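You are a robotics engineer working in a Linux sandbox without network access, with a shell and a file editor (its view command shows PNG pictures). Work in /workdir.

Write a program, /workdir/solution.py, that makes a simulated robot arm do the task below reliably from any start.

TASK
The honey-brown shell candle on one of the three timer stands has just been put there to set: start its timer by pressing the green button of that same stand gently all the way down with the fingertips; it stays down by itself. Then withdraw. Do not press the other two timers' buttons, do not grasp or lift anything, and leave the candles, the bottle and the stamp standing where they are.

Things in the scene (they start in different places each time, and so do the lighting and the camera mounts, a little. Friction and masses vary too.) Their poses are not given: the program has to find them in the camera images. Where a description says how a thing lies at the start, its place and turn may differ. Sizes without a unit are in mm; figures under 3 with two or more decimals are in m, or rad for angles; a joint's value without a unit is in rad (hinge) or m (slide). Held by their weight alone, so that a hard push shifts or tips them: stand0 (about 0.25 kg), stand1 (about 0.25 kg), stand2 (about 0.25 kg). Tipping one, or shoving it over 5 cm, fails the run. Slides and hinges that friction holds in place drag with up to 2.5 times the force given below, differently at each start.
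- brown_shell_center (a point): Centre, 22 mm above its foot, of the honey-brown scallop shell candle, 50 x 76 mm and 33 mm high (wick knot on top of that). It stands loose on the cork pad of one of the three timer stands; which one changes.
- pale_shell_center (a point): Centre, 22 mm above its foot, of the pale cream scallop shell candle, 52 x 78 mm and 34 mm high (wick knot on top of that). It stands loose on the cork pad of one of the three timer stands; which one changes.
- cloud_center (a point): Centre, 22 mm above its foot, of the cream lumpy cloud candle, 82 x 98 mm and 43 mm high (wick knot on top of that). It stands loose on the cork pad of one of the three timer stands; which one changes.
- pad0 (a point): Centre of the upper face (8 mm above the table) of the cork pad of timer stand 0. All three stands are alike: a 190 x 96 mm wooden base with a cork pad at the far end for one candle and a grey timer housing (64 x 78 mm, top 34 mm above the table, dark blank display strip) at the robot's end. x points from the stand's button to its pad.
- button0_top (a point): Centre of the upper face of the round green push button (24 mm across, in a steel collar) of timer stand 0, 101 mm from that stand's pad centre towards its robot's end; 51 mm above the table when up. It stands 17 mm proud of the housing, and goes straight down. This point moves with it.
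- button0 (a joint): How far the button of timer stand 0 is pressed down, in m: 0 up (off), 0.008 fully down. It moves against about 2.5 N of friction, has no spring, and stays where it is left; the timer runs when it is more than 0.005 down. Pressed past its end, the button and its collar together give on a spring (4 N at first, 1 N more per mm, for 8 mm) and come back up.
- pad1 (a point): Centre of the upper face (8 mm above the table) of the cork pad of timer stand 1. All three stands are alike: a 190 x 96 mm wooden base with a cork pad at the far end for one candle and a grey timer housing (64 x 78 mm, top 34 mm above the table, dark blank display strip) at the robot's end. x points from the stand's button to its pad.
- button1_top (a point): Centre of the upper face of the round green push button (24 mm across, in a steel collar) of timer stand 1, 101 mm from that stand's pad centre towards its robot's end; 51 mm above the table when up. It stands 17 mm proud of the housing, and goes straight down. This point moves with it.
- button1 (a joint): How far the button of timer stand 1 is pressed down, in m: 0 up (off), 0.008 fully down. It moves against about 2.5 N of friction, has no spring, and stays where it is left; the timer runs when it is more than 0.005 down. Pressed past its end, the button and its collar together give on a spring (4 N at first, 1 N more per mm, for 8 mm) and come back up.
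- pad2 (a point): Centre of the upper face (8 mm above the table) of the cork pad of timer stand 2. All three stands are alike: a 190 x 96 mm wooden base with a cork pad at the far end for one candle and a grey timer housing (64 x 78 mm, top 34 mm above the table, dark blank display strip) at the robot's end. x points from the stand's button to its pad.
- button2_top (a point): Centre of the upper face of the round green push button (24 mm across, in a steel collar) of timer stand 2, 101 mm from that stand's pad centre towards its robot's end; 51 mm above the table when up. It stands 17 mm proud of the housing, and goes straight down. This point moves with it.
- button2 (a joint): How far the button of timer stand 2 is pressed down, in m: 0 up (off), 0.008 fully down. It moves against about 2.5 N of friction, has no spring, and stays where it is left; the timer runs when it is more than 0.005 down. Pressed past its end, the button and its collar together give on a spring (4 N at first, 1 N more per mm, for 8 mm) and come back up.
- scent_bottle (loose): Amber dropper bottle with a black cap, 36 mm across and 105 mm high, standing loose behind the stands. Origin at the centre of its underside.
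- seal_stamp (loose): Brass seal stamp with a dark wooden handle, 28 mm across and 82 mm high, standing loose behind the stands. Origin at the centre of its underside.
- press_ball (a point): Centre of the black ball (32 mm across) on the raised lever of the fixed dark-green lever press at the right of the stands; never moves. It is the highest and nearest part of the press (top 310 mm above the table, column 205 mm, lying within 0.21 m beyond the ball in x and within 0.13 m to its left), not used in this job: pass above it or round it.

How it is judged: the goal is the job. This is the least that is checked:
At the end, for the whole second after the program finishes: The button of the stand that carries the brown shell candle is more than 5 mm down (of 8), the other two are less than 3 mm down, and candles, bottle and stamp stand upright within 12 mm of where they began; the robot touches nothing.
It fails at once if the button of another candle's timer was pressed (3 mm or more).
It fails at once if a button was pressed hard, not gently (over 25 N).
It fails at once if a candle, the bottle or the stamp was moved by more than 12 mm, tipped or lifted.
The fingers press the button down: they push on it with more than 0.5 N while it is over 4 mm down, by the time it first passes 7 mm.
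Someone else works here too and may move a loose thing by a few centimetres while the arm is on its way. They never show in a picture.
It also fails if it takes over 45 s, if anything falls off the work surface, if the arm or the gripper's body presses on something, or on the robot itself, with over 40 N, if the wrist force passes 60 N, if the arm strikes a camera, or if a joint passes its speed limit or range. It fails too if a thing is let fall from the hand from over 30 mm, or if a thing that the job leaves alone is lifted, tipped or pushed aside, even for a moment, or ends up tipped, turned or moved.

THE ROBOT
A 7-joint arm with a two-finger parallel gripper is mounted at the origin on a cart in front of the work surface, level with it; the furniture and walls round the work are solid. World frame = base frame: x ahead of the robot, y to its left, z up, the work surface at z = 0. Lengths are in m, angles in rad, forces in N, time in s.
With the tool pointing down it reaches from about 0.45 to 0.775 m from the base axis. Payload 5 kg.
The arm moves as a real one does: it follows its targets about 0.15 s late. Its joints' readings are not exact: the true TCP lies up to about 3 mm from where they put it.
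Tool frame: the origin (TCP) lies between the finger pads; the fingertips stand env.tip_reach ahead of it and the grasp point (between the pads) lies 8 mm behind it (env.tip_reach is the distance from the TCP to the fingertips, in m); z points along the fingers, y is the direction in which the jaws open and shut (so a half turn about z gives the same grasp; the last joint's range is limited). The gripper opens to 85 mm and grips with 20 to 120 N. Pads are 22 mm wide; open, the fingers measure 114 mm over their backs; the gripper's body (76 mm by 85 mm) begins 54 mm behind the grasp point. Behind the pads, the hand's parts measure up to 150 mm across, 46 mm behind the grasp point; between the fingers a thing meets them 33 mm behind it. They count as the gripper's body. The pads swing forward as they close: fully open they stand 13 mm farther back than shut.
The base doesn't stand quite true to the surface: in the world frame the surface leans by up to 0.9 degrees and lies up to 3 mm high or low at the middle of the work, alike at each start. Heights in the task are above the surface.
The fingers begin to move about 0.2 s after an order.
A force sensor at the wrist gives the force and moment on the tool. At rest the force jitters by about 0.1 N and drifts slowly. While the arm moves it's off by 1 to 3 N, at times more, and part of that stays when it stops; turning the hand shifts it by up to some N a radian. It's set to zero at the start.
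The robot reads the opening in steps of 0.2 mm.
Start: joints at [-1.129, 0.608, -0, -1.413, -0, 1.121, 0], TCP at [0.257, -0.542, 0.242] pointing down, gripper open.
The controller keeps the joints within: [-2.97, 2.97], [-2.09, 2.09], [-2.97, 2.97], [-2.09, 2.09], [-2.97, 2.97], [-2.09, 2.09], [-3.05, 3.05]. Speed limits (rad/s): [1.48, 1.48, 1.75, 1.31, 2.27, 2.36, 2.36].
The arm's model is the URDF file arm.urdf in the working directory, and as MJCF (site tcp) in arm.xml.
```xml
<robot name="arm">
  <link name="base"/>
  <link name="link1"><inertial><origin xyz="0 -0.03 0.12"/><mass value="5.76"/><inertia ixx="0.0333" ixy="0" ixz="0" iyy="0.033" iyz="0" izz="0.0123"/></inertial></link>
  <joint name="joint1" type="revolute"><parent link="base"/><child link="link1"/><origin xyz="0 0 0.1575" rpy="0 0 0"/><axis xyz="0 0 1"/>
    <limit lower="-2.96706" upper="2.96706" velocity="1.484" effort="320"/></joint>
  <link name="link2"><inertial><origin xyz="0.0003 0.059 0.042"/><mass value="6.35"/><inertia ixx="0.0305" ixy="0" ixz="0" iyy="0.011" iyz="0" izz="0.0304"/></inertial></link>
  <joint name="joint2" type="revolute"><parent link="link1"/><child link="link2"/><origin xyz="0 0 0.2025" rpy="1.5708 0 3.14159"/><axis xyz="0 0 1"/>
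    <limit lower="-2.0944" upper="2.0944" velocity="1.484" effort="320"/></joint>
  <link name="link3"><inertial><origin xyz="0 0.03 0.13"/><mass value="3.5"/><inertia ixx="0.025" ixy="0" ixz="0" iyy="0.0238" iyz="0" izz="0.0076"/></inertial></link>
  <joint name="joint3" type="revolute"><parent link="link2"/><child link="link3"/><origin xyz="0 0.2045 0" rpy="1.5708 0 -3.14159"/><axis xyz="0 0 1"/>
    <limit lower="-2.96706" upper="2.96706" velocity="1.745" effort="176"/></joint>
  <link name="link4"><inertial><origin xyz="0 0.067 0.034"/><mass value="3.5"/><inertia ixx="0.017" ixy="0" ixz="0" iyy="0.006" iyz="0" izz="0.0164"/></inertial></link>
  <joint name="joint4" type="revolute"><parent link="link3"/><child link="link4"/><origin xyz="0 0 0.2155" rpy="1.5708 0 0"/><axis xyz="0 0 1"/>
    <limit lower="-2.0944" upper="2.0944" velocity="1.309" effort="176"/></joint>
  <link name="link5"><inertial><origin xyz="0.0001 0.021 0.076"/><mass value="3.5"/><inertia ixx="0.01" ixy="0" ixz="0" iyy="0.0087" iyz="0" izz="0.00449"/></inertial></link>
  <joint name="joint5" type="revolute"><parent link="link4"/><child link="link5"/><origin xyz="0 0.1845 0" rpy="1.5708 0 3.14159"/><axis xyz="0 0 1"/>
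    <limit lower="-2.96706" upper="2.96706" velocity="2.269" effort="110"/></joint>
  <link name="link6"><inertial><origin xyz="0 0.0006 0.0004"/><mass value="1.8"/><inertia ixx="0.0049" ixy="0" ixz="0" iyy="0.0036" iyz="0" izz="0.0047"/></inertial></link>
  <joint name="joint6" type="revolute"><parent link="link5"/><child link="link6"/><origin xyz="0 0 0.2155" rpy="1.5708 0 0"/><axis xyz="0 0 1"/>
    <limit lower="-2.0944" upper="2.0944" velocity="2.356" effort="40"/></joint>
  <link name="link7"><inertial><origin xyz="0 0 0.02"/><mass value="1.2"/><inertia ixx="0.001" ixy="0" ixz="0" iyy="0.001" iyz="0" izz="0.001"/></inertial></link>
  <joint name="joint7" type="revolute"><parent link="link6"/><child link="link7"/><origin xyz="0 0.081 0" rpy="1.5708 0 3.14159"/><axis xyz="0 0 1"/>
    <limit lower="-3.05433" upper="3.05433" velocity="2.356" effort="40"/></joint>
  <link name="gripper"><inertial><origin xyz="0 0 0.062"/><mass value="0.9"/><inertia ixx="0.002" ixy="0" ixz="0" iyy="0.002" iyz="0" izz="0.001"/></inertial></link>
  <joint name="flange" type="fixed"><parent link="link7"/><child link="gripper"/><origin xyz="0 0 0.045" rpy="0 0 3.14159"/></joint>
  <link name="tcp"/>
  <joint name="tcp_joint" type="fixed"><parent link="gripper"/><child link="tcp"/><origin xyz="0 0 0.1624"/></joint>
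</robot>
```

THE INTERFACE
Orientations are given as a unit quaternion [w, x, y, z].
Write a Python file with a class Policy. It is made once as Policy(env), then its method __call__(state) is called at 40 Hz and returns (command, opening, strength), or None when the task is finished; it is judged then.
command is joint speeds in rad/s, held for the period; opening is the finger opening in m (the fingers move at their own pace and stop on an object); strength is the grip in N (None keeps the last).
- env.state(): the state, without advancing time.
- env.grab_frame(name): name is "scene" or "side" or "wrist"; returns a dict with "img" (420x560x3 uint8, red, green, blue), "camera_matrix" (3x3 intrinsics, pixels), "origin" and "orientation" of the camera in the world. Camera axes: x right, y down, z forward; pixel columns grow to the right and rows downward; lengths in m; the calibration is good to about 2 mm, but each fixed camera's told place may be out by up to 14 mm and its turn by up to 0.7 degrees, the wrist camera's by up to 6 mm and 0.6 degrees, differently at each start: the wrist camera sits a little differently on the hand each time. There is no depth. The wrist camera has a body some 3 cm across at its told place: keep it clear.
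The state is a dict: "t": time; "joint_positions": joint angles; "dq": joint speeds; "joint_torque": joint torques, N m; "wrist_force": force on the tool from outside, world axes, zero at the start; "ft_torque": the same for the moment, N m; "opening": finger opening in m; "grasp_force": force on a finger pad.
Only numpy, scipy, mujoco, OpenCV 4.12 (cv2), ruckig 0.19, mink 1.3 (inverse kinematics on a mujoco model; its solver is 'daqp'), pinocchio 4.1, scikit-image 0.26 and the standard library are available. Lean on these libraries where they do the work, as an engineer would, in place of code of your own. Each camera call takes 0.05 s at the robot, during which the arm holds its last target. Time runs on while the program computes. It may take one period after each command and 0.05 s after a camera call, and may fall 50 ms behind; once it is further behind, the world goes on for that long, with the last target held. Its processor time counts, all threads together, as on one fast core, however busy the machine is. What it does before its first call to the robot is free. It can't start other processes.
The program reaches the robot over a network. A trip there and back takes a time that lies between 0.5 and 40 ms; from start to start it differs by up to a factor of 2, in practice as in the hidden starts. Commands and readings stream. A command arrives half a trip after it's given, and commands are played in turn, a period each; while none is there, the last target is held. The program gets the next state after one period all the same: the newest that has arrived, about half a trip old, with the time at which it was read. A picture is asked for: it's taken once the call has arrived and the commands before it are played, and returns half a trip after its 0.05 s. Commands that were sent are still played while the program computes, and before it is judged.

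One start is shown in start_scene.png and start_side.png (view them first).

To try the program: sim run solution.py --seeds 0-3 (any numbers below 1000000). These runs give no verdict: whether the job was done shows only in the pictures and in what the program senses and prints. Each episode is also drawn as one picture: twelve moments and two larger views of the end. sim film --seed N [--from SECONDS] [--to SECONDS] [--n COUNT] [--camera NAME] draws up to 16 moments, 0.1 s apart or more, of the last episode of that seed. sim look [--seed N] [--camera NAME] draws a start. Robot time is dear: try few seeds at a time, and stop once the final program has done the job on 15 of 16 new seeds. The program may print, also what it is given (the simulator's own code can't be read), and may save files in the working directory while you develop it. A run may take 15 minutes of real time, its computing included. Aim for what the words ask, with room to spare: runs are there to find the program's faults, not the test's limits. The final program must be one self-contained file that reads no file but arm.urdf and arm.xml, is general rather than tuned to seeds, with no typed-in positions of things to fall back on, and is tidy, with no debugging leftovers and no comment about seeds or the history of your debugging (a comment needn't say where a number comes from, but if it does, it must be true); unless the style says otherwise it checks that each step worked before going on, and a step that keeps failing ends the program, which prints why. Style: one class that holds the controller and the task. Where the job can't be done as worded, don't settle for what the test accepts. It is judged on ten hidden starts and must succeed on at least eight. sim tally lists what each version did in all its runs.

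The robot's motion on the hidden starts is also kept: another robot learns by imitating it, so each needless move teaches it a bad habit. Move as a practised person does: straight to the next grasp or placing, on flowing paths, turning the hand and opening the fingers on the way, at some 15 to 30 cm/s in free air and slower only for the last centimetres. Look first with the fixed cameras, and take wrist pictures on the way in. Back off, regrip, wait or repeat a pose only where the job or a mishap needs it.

View /workdir/start_scene.png

View /workdir/start_side.png

```bash
cd /workdir; ls -la; cat arm.xml; sim --help; nproc
```

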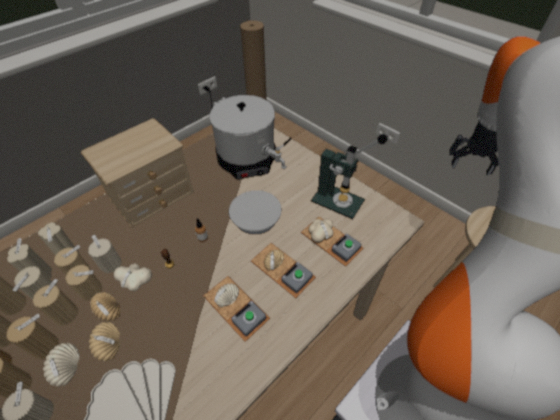

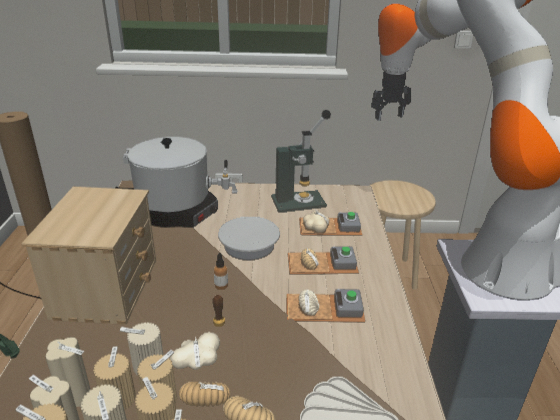

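```text
total 712
drwxr-xr-x  3 agent agent   4096 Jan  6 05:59 .
drwxr-xr-x 23 root  root    4096 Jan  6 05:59 ..
-rw-r--r--  1 agent agent   3293 Jan  1  1970 arm.urdf
-rw-r--r--  1 agent agent   2247 Jan  1  1970 arm.xml
drwxr-xr-x  2 agent agent   4096 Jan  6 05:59 pics
-rw-r--r--  1 agent agent 352019 Jan  1  1970 start_scene.png
-rw-r--r--  1 agent agent 354360 Jan  1  1970 start_side.png
<mujoco model="arm">
  <compiler angle="radian" eulerseq="XYZ"/>
  <worldbody>
    <body name="link1" pos="0 0 0.1575" euler="0 0 0">
      <joint name="joint1" axis="0 0 1" range="-2.96706 2.96706" armature="6.59"/>
      <inertial pos="0 -0.03 0.12" mass="5.76" fullinertia="0.0333 0.033 0.0123 0 0 0"/>
      <body name="link2" pos="0 0 0.2025" euler="1.5708 0 3.14159">
        <joint name="joint2" axis="0 0 1" range="-2.0944 2.0944" armature="6.58"/>
        <inertial pos="0.0003 0.059 0.042" mass="6.35" fullinertia="0.0305 0.011 0.0304 0 0 0"/>
        <body name="link3" pos="0 0.2045 0" euler="1.5708 0 -3.14159">
          <joint name="joint3" axis="0 0 1" range="-2.96706 2.96706" armature="3.12"/>
          <inertial pos="0 0.03 0.13" mass="3.5" fullinertia="0.025 0.0238 0.0076 0 0 0"/>
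          <body name="link4" pos="0 0 0.2155" euler="1.5708 0 0">
            <joint name="joint4" axis="0 0 1" range="-2.0944 2.0944" armature="3.12"/>
            <inertial pos="0 0.067 0.034" mass="3.5" fullinertia="0.017 0.006 0.0164 0 0 0"/>
            <body name="link5" pos="0 0.1845 0" euler="1.5708 0 3.14159">
              <joint name="joint5" axis="0 0 1" range="-2.96706 2.96706" armature="1.76"/>
              <inertial pos="0.0001 0.021 0.076" mass="3.5" fullinertia="0.01 0.0087 0.00449 0 0 0"/>
              <body name="link6" pos="0 0 0.2155" euler="1.5708 0 0">
                <joint name="joint6" axis="0 0 1" range="-2.0944 2.0944" armature="0.512"/>
                <inertial pos="0 0.0006 0.0004" mass="1.8" fullinertia="0.0049 0.0036 0.0047 0 0 0"/>
                <body name="link7" pos="0 0.081 0" euler="1.5708 0 3.14159">
                  <joint name="joint7" axis="0 0 1" range="-3.05433 3.05433" armature="0.504"/>
                  <inertial pos="0 0 0.02" mass="1.2" fullinertia="0.001 0.001 0.001 0 0 0"/>
                  <body name="gripper" pos="0 0 0.045" euler="0 0 3.14159">
                    <inertial pos="0 0 0.062" mass="0.9" diaginertia="0.002 0.002 0.001"/>
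                    <site name="tcp" pos="0 0 0.1624"/>
                  </body>
                </body>
              </body>
            </body>
          </body>
        </body>
      </body>
    </body>
  </worldbody>
</mujoco>usage: sim [-h] {run,look,film,tally} ...

positional arguments:
  {run,look,film,tally}

options:
  -h, --help            show this help message and exit
4
```

```bash
cd /workdir; for c in run look film tally; do sim $c --help; done; sim look --seed 1; sim look --seed 1 --camera wrist; ls pics
```

```text
usage: sim run [-h] [--seeds SEEDS] [--film] program

positional arguments:
  program

options:
  -h, --help     show this help message and exit
  --seeds SEEDS
  --film
usage: sim look [-h] [--seed SEED] [--camera CAMERA]

options:
  -h, --help       show this help message and exit
  --seed SEED
  --camera CAMERA
usage: sim film [-h] [--seed SEED] [--from START] [--to STOP] [--n N]
                [--camera CAMERA]

options:
  -h, --help       show this help message and exit
  --seed SEED
  --from START
  --to STOP
  --n N
  --camera CAMERA
usage: sim tally [-h] [program]

positional arguments:
  program

options:
  -h, --help  show this help message and exit
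picture: /workdir/pics/look_1.png
picture: /workdir/pics/look_2.png
look_1.png
look_2.png
```

View /workdir/pics/look_1.png

View /workdir/pics/look_2.png

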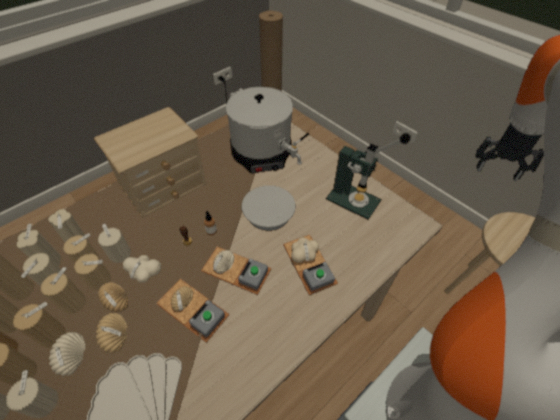

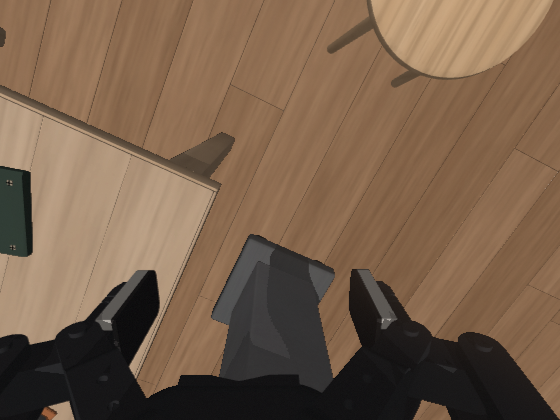

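```bash
cd /workdir; mkdir -p data; cat > cap.py <<'E'
import pickle, glob, numpy as np
class Policy:
    def __init__(s, env): s.env=env
    def __call__(s, st):
        d={n:s.env.grab_frame(n) for n in ("scene","side","wrist")}
        d['state']=st; d['tip']=s.env.tip_reach
        import time
        fn='/workdir/data/cap_%d.pkl'%(time.time_ns())
        pickle.dump(d,open(fn,'wb'))
        print(fn, st['t'], s.env.state()['t'], s.env.tip_reach)
        for n in ("scene","side","wrist"): print(n,np.round(d[n]['origin'],3),np.round(d[n]['orientation'],3),np.round(d[n]['camera_matrix'],1).ravel()[[0,2,4,5]])
        return None
E
time sim run cap.py --seeds 0-11; ls data pics
```

```text
seed 0: ran (1.45 s)
  peaks (forces smoothed over 0.04 s; joint_speed as a share of its limit): {'wrist_N': 0.02, 'joint_speed': 0.0}
  printed:
    /workdir/data/cap_1799215222161011168.pkl 0.0 0.15 0.011
    scene [0.114 0.369 0.944] [ 0.136 -0.358  0.87  -0.31 ] [359.1 275.7 359.1 207.1]
    side [0.615 1.109 0.8  ] [-0.003  0.016  0.857 -0.514] [493.8 286.6 493.8 206.2]
    wrist [ 0.283 -0.612  0.373] [-0.034 -0.216  0.965  0.146] [326.3 274.4 326.3 205.4]
seed 1: ran (1.45 s)
  peaks (forces smoothed over 0.04 s; joint_speed as a share of its limit): {'wrist_N': 0.02, 'joint_speed': 0.0}
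  printed:
    /workdir/data/cap_1799215220660873091.pkl 0.0 0.15 0.011
    scene [0.134 0.39  0.939] [ 0.143 -0.386  0.856 -0.311] [359.1 275.7 359.1 207.1]
    side [0.633 1.113 0.824] [-0.008  0.024  0.861 -0.509] [493.8 286.6 493.8 206.2]
    wrist [ 0.283 -0.612  0.373] [-0.034 -0.216  0.965  0.146] [326.3 274.4 326.3 205.4]
seed 2: ran (1.45 s)
  peaks (forces smoothed over 0.04 s; joint_speed as a share of its limit): {'wrist_N': 0.02, 'joint_speed': 0.0}
  printed:
    /workdir/data/cap_1799215222121445886.pkl 0.0 0.15 0.011
    scene [0.107 0.375 0.944] [ 0.137 -0.38   0.861 -0.31 ] [359.1 275.7 359.1 207.1]
    side [0.64  1.113 0.82 ] [ 0.004  0.023  0.862 -0.507] [493.8 286.6 493.8 206.2]
    wrist [ 0.283 -0.612  0.373] [-0.034 -0.216  0.965  0.146] [326.3 274.4 326.3 205.4]
seed 3: ran (1.45 s)
  peaks (forces smoothed over 0.04 s; joint_speed as a share of its limit): {'wrist_N': 0.02, 'joint_speed': 0.0}
  printed:
    /workdir/data/cap_1799215222321013078.pkl 0.0 0.15 0.011
    scene [0.119 0.389 0.949] [ 0.134 -0.396  0.852 -0.314] [359.1 275.7 359.1 207.1]
    side [0.615 1.114 0.818] [-0.008 -0.002  0.861 -0.508] [493.8 286.6 493.8 206.2]
    wrist [ 0.283 -0.612  0.373] [-0.034 -0.216  0.965  0.146] [326.3 274.4 326.3 205.4]
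seed 4: ran (1.46 s)
  peaks (forces smoothed over 0.04 s; joint_speed as a share of its limit): {'wrist_N': 0.02, 'joint_speed': 0.0}
  printed:
    /workdir/data/cap_1799215227724672722.pkl 0.0 0.1583 0.011
    scene [0.125 0.397 0.967] [ 0.131 -0.38   0.861 -0.312] [359.1 275.7 359.1 207.1]
    side [0.622 1.112 0.825] [-0.009 -0.007  0.859 -0.512] [493.8 286.6 493.8 206.2]
    wrist [ 0.283 -0.612  0.373] [-0.034 -0.216  0.965  0.146] [326.3 274.4 326.3 205.4]
seed 5: ran (1.46 s)
  peaks (forces smoothed over 0.04 s; joint_speed as a share of its limit): {'wrist_N': 0.02, 'joint_speed': 0.0}
  printed:
    /workdir/data/cap_1799215229410801607.pkl 0.0 0.1583 0.011
    scene [0.125 0.402 0.942] [ 0.146 -0.383  0.852 -0.326] [359.1 275.7 359.1 207.1]
    side [0.64  1.102 0.814] [-0.003  0.031  0.863 -0.505] [493.8 286.6 493.8 206.2]
    wrist [ 0.283 -0.612  0.373] [-0.034 -0.216  0.965  0.146] [326.3 274.4 326.3 205.4]
seed 6: ran (1.46 s)
  peaks (forces smoothed over 0.04 s; joint_speed as a share of its limit): {'wrist_N': 0.02, 'joint_speed': 0.0}
  printed:
    /workdir/data/cap_1799215229312620019.pkl 0.0 0.1583 0.011
    scene [0.134 0.404 0.968] [ 0.142 -0.367  0.864 -0.314] [359.1 275.7 359.1 207.1]
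    side [0.615 1.112 0.83 ] [-0.002  0.016  0.865 -0.501] [493.8 286.6 493.8 206.2]
    wrist [ 0.283 -0.612  0.373] [-0.034 -0.216  0.965  0.146] [326.3 274.4 326.3 205.4]
seed 7: ran (1.46 s)
  peaks (forces smoothed over 0.04 s; joint_speed as a share of its limit): {'wrist_N': 0.02, 'joint_speed': 0.0}
  printed:
    /workdir/data/cap_1799215229541183884.pkl 0.0 0.1583 0.011
    scene [0.098 0.382 0.936] [ 0.147 -0.378  0.854 -0.327] [359.1 275.7 359.1 207.1]
    side [0.615 1.094 0.799] [-0.008  0.     0.857 -0.515] [493.8 286.6 493.8 206.2]
    wrist [ 0.283 -0.612  0.373] [-0.034 -0.216  0.965  0.146] [326.3 274.4 326.3 205.4]
seed 8: ran (1.45 s)
  peaks (forces smoothed over 0.04 s; joint_speed as a share of its limit): {'wrist_N': 0.02, 'joint_speed': 0.0}
  printed:
    /workdir/data/cap_1799215234160818433.pkl 0.0 0.15 0.011
    scene [0.104 0.393 0.958] [ 0.145 -0.396  0.845 -0.329] [359.1 275.7 359.1 207.1]
    side [0.641 1.113 0.822] [-0.002  0.022  0.86  -0.51 ] [493.8 286.6 493.8 206.2]
    wrist [ 0.283 -0.612  0.373] [-0.034 -0.216  0.965  0.146] [326.3 274.4 326.3 205.4]
seed 9: ran (1.46 s)
  peaks (forces smoothed over 0.04 s; joint_speed as a share of its limit): {'wrist_N': 0.02, 'joint_speed': 0.0}
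  printed:
    /workdir/data/cap_1799215235895882127.pkl 0.0 0.1583 0.011
    scene [0.106 0.405 0.94 ] [ 0.138 -0.35   0.866 -0.329] [359.1 275.7 359.1 207.1]
    side [0.633 1.092 0.804] [-0.009 -0.002  0.865 -0.502] [493.8 286.6 493.8 206.2]
    wrist [ 0.283 -0.612  0.373] [-0.034 -0.216  0.965  0.146] [326.3 274.4 326.3 205.4]
seed 10: ran (1.45 s)
  peaks (forces smoothed over 0.04 s; joint_speed as a share of its limit): {'wrist_N': 0.02, 'joint_speed': 0.0}
  printed:
    /workdir/data/cap_1799215235548128555.pkl 0.0 0.15 0.011
    scene [0.101 0.397 0.94 ] [ 0.141 -0.395  0.848 -0.324] [359.1 275.7 359.1 207.1]
    side [0.629 1.136 0.805] [-0.016  0.003  0.858 -0.514] [493.8 286.6 493.8 206.2]
    wrist [ 0.283 -0.612  0.373] [-0.034 -0.216  0.965  0.146] [326.3 274.4 326.3 205.4]
seed 11: ran (1.45 s)
  peaks (forces smoothed over 0.04 s; joint_speed as a share of its limit): {'wrist_N': 0.02, 'joint_speed': 0.0}
  printed:
    /workdir/data/cap_1799215235501018939.pkl 0.0 0.15 0.011
    scene [0.1   0.395 0.958] [ 0.133 -0.399  0.851 -0.313] [359.1 275.7 359.1 207.1]
    side [0.623 1.106 0.814] [-0.005  0.001  0.858 -0.513] [493.8 286.6 493.8 206.2]
    wrist [ 0.283 -0.612  0.373] [-0.034 -0.216  0.965  0.146] [326.3 274.4 326.3 205.4]
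12 run
data:
cap_1799215220660873091.pkl
cap_1799215222121445886.pkl
cap_1799215222161011168.pkl
cap_1799215222321013078.pkl
cap_1799215227724672722.pkl
cap_1799215229312620019.pkl
cap_1799215229410801607.pkl
cap_1799215229541183884.pkl
cap_1799215234160818433.pkl
cap_1799215235501018939.pkl
cap_1799215235548128555.pkl
cap_1799215235895882127.pkl

pics:
look_1.png
look_2.png

real	0m20.557s
user	0m0.028s
sys	0m0.016s
```

```bash
cd /workdir/data; i=0; for n in 2161011168 0660873091 2121445886 2321013078 7724672722 9410801607 9312620019 9541183884 4160818433 5895882127 5548128555 5501018939; do mv cap_*$n.pkl s$i.pkl; i=$((i+1)); done; cd ..
cat > mont.py <<'E'
import pickle,cv2,numpy as np
for cam,(x0,x1,y0,y1) in dict(scene=(140,440,110,370),side=(200,440,90,360)).items():
    T=[cv2.resize(pickle.load(open(f'data/s{i}.pkl','rb'))[cam]['img'][y0:y1,x0:x1,::-1],None,fx=1.7,fy=1.7,interpolation=cv2.INTER_CUBIC) for i in range(12)]
    cv2.imwrite(f'pics/m_{cam}.png',np.vstack([np.hstack(T[r*4:r*4+4]) for r in range(3)]))
E
python3 mont.py
```

View /workdir/pics/m_scene.png

View /workdir/pics/m_side.png

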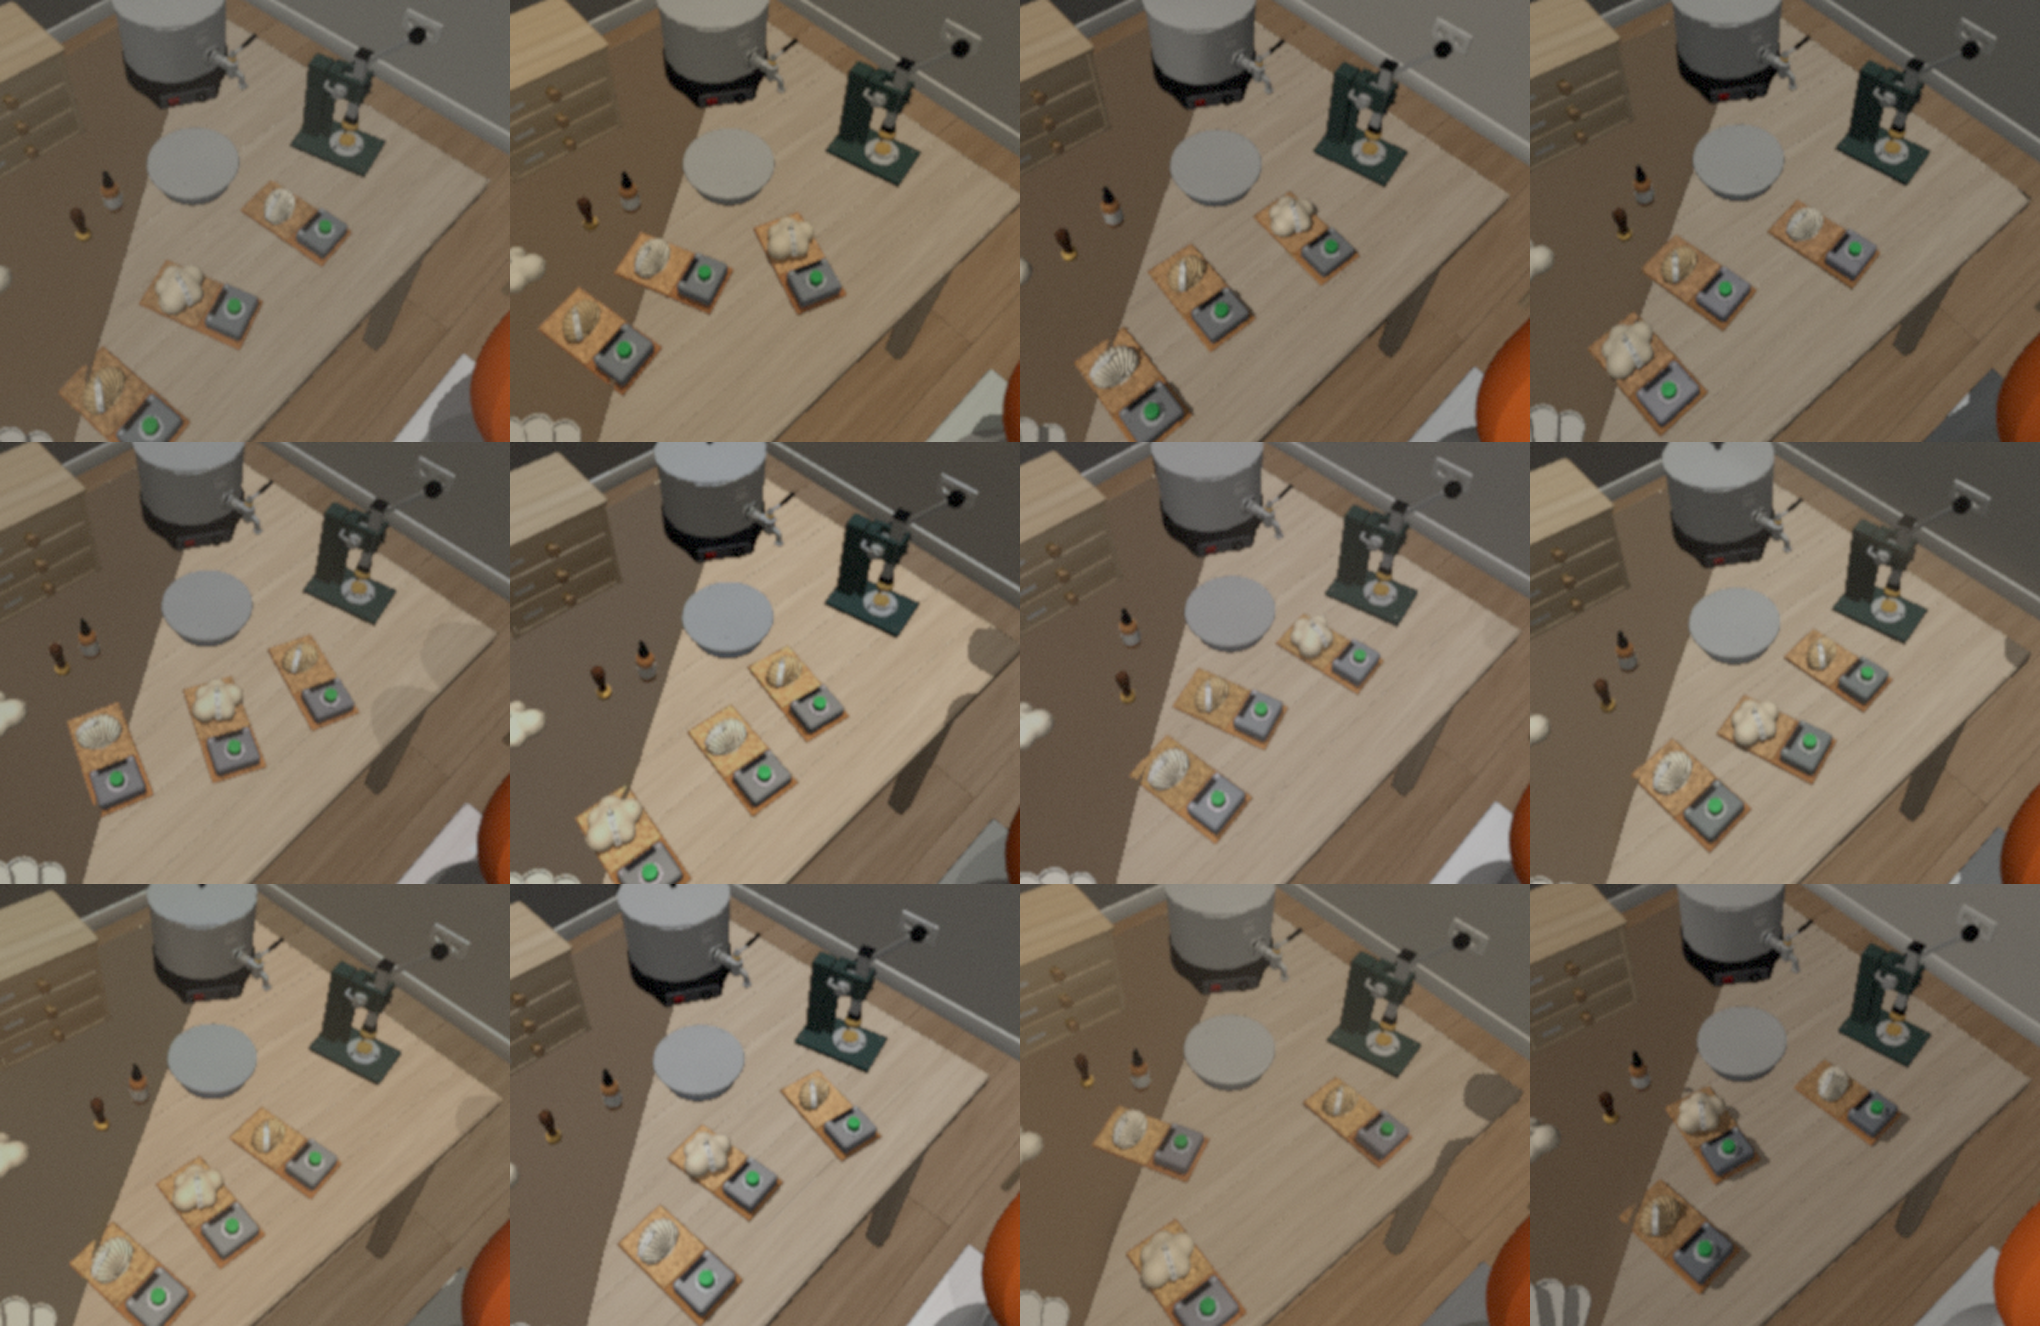

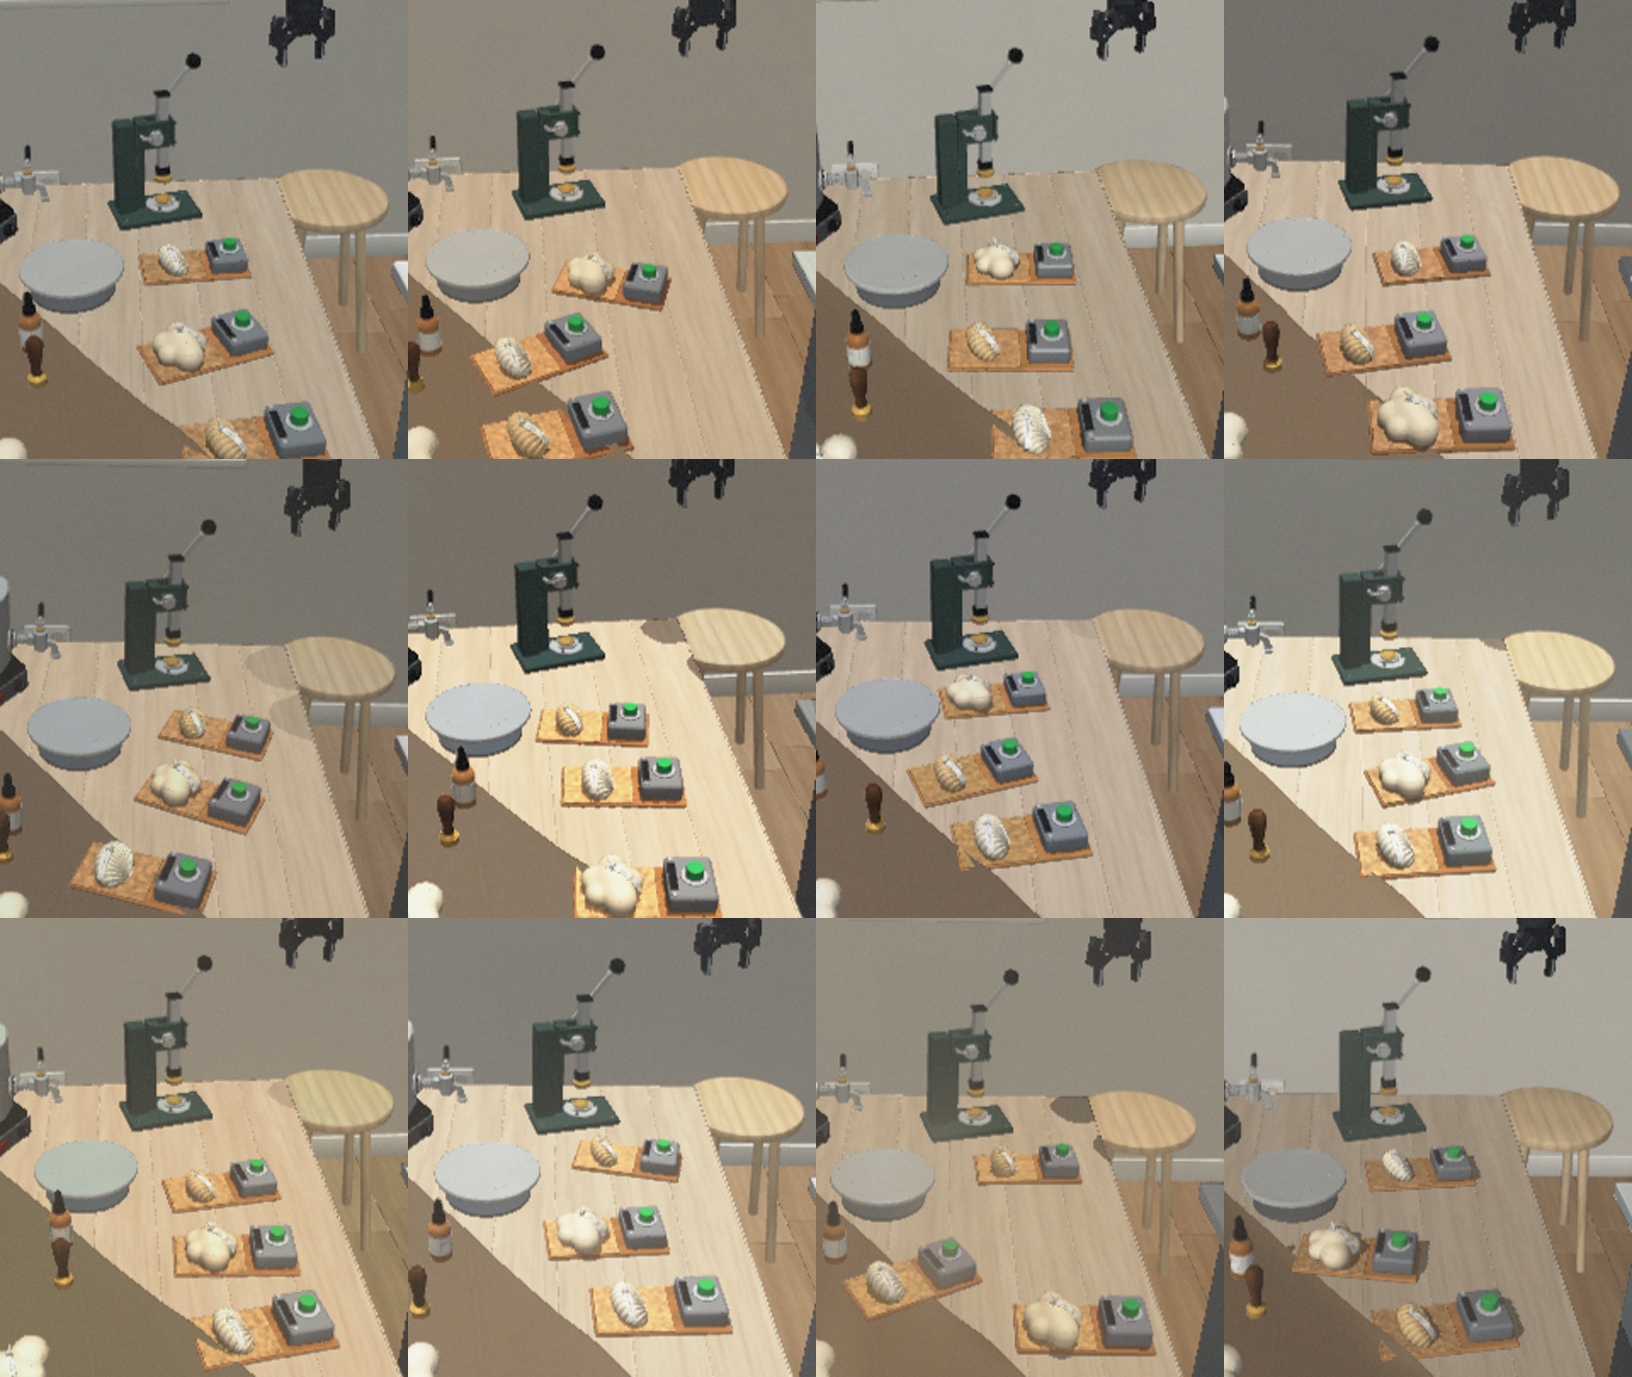

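```bash
cd /workdir; cat > ex.py <<'E'
import pickle,cv2,numpy as np
from scipy.spatial.transform import Rotation as Ro
def R(f): return Ro.from_quat(f['orientation'],scalar_first=True).as_matrix()
def ray(f,uv):
    d=R(f)@np.linalg.solve(f['camera_matrix'],[*uv,1]); return d/np.linalg.norm(d)
def proj(f,P):
    c=(P-f['origin'])@R(f)@np.array(f['camera_matrix']).T; return c[...,:2]/c[...,2:]
def plane(f,uv,z):
    d=ray(f,uv); return f['origin']+d*(z-f['origin'][2])/d[2]
def greens(f):
    im=cv2.GaussianBlur(f['img'].astype(np.float32),(0,0),.7)
    g=(im[...,1]-np.maximum(im[...,0],im[...,2]))/(im[...,1]+10)
    n,l,s,c=cv2.connectedComponentsWithStats((g>.15).astype(np.uint8))
    return [(c[i],s[i,4],g[l==i].max()) for i in range(1,n) if s[i,4]>8]
if __name__=='__main__':
  rows=[]
  for i in range(12):
    d=pickle.load(open(f'data/s{i}.pkl','rb'));print(i)
    row=[]
    for cam in('scene','side'):
        f=d[cam]
        G=sorted([(plane(f,c,.046),a,m) for c,a,m in greens(f)],key=lambda x:x[0][1])
        print('  ',cam,[(np.round(p[:2],3).tolist(),int(a),round(float(m),2)) for p,a,m in G])
        for p,a,m in [g for g in G if .3<g[0][0]<.8 and abs(g[0][1])<.45][:3]:
            X,Y=np.meshgrid(np.arange(-.06,.18,.0015),np.arange(.1,-.1,-.0015))
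            uv=proj(f,np.stack([X+p[0],Y+p[1],0*X+.03],-1)).astype(np.float32)
            row.append(cv2.remap(f['img'],uv[...,0],uv[...,1],cv2.INTER_CUBIC)[...,::-1])
        im=cv2.GaussianBlur(f['img'].astype(np.float32).mean(2),(0,0),1.5)
        x0,x1,y0,y1=(370,420,110,160) if cam=='scene' else (300,345,100,130)
        k=np.unravel_index(im[y0:y1,x0:x1].argmin(),(y1-y0,x1-x0))
        print('     ball',np.round(plane(f,(k[1]+x0,k[0]+y0),.294),3),f['img'][k[0]+y0,k[1]+x0])
    rows.append(np.hstack(row))
  cv2.imwrite('pics/r.png',np.hstack([np.vstack(rows[:6]),np.vstack(rows[6:])]))
E
python3 ex.py
```

View /workdir/pics/r.png

```text
0
   scene [([0.432, -0.163], 52, 0.41), ([0.438, 0.057], 65, 0.4), ([0.393, 0.272], 88, 0.41)]
     ball [ 0.479 -0.42   0.294] [25 23 21]
   side [([0.445, -0.129], 51, 0.46), ([0.451, 0.088], 74, 0.47), ([0.405, 0.299], 107, 0.47), ([1.177, 0.368], 51, 0.17)]
     ball [ 0.494 -0.365  0.294] [27 26 28]
1
   scene [([0.798, -2.417], 9, 0.18), ([0.513, -0.369], 9, 0.16), ([0.436, -0.038], 68, 0.47), ([0.566, 0.095], 72, 0.47), ([0.543, 0.272], 86, 0.46)]
     ball [ 0.491 -0.398  0.294] [12 14 12]
   side [([0.43, -0.039], 64, 0.49), ([0.561, 0.095], 82, 0.5), ([0.54, 0.275], 114, 0.49), ([1.186, 0.34], 105, 0.18)]
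     ball [ 0.484 -0.424  0.294] [20 20 22]
2
   scene [([0.432, -0.106], 62, 0.46), ([0.469, 0.111], 73, 0.45), ([0.416, 0.287], 88, 0.45)]
     ball [ 0.476 -0.385  0.294] [18 18 16]
   side [([0.464, -0.084], 59, 0.46), ([0.5, 0.13], 82, 0.47), ([0.447, 0.306], 108, 0.47), ([1.229, 0.343], 9, 0.17), ([1.197, 0.368], 160, 0.18)]
     ball [ 0.508 -0.365  0.294] [18 18 25]
3
   scene [([0.805, -2.397], 17, 0.19), ([0.435, -0.121], 55, 0.44), ([0.519, 0.1], 60, 0.44), ([0.442, 0.268], 78, 0.44)]
     ball [ 0.494 -0.408  0.294] [6 1 0]
   side [([0.429, -0.134], 59, 0.48), ([0.518, 0.094], 78, 0.48), ([0.444, 0.268], 106, 0.49), ([1.197, 0.344], 53, 0.17)]
     ball [ 0.481 -0.455  0.294] [21 24 26]
4
   scene [([0.414, -0.122], 53, 0.42), ([0.455, 0.071], 61, 0.41), ([0.541, 0.247], 71, 0.42)]
     ball [ 0.492 -0.421  0.294] [13 10  9]
   side [([0.427, -0.102], 54, 0.45), ([0.468, 0.087], 69, 0.45), ([0.552, 0.26], 93, 0.46)]
     ball [ 0.499 -0.393  0.294] [40 40 39]
5
   scene [([0.47, -0.087], 61, 0.43), ([0.438, 0.074], 68, 0.43), ([0.435, 0.3], 91, 0.42)]
     ball [ 0.5   -0.418  0.294] [6 2 4]
   side [([1.714, -3.254], 10, 0.16), ([0.381, -3.19], 12, 0.16), ([0.467, -0.072], 57, 0.48), ([0.437, 0.088], 74, 0.49), ([0.436, 0.311], 113, 0.49), ([1.218, 0.313], 11, 0.17), ([1.202, 0.33], 35, 0.17)]
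     ball [ 0.493 -0.395  0.294] [14 12 14]
6
   scene [([0.486, -0.191], 45, 0.39), ([0.531, 0.02], 51, 0.38), ([0.463, 0.181], 64, 0.37)]
     ball [ 0.505 -0.415  0.294] [33 31 29]
   side [([0.471, -0.179], 47, 0.46), ([0.52, 0.031], 64, 0.46), ([0.455, 0.194], 86, 0.47)]
     ball [ 0.482 -0.41   0.294] [17 23 18]
7
   scene [([0.451, -0.188], 55, 0.41), ([0.424, -0.015], 68, 0.4), ([0.442, 0.17], 79, 0.4)]
     ball [ 0.473 -0.402  0.294] [18 15  6]
   side [([1.829, -3.337], 13, 0.15), ([0.473, -0.186], 49, 0.43), ([0.444, -0.011], 64, 0.43), ([0.462, 0.177], 90, 0.44)]
     ball [ 0.495 -0.409  0.294] [50 51 48]
8
   scene [([0.441, -0.099], 52, 0.42), ([0.437, 0.093], 66, 0.42), ([0.421, 0.249], 79, 0.42)]
     ball [ 0.504 -0.427  0.294] [30 30 26]
   side [([0.418, -0.115], 53, 0.47), ([0.417, 0.081], 74, 0.47), ([0.403, 0.239], 97, 0.48), ([1.206, 0.296], 157, 0.2), ([1.22, 0.341], 21, 0.17), ([1.201, 0.39], 17, 0.17), ([1.141, 0.475], 17, 0.18)]
     ball [ 0.476 -0.472  0.294] [53 51 49]
9
   scene [([0.404, -0.176], 57, 0.42), ([0.457, 0.028], 63, 0.4), ([0.391, 0.196], 78, 0.39)]
     ball [ 0.481 -0.402  0.294] [ 7 10 13]
   side [([0.427, -0.136], 52, 0.45), ([0.477, 0.063], 70, 0.45), ([0.413, 0.226], 94, 0.45)]
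     ball [ 0.505 -0.341  0.294] [47 45 44]
10
   scene [([0.398, -0.188], 52, 0.4), ([0.608, 0.106], 50, 0.39), ([0.36, 0.239], 86, 0.42)]
     ball [ 0.486 -0.407  0.294] [23 25 20]
   side [([0.405, -0.162], 45, 0.41), ([0.609, 0.125], 40, 0.3), ([0.365, 0.26], 98, 0.44)]
     ball [ 0.496 -0.381  0.294] [61 59 54]
11
   scene [([0.431, -0.187], 58, 0.44), ([0.537, 0.07], 63, 0.44), ([0.419, 0.209], 82, 0.44)]
     ball [ 0.486 -0.421  0.294] [14 11 12]
   side [([0.462, -0.188], 55, 0.41), ([0.57, 0.072], 83, 0.42), ([0.451, 0.213], 105, 0.42)]
     ball [ 0.511 -0.432  0.294] [52 53 49]
```

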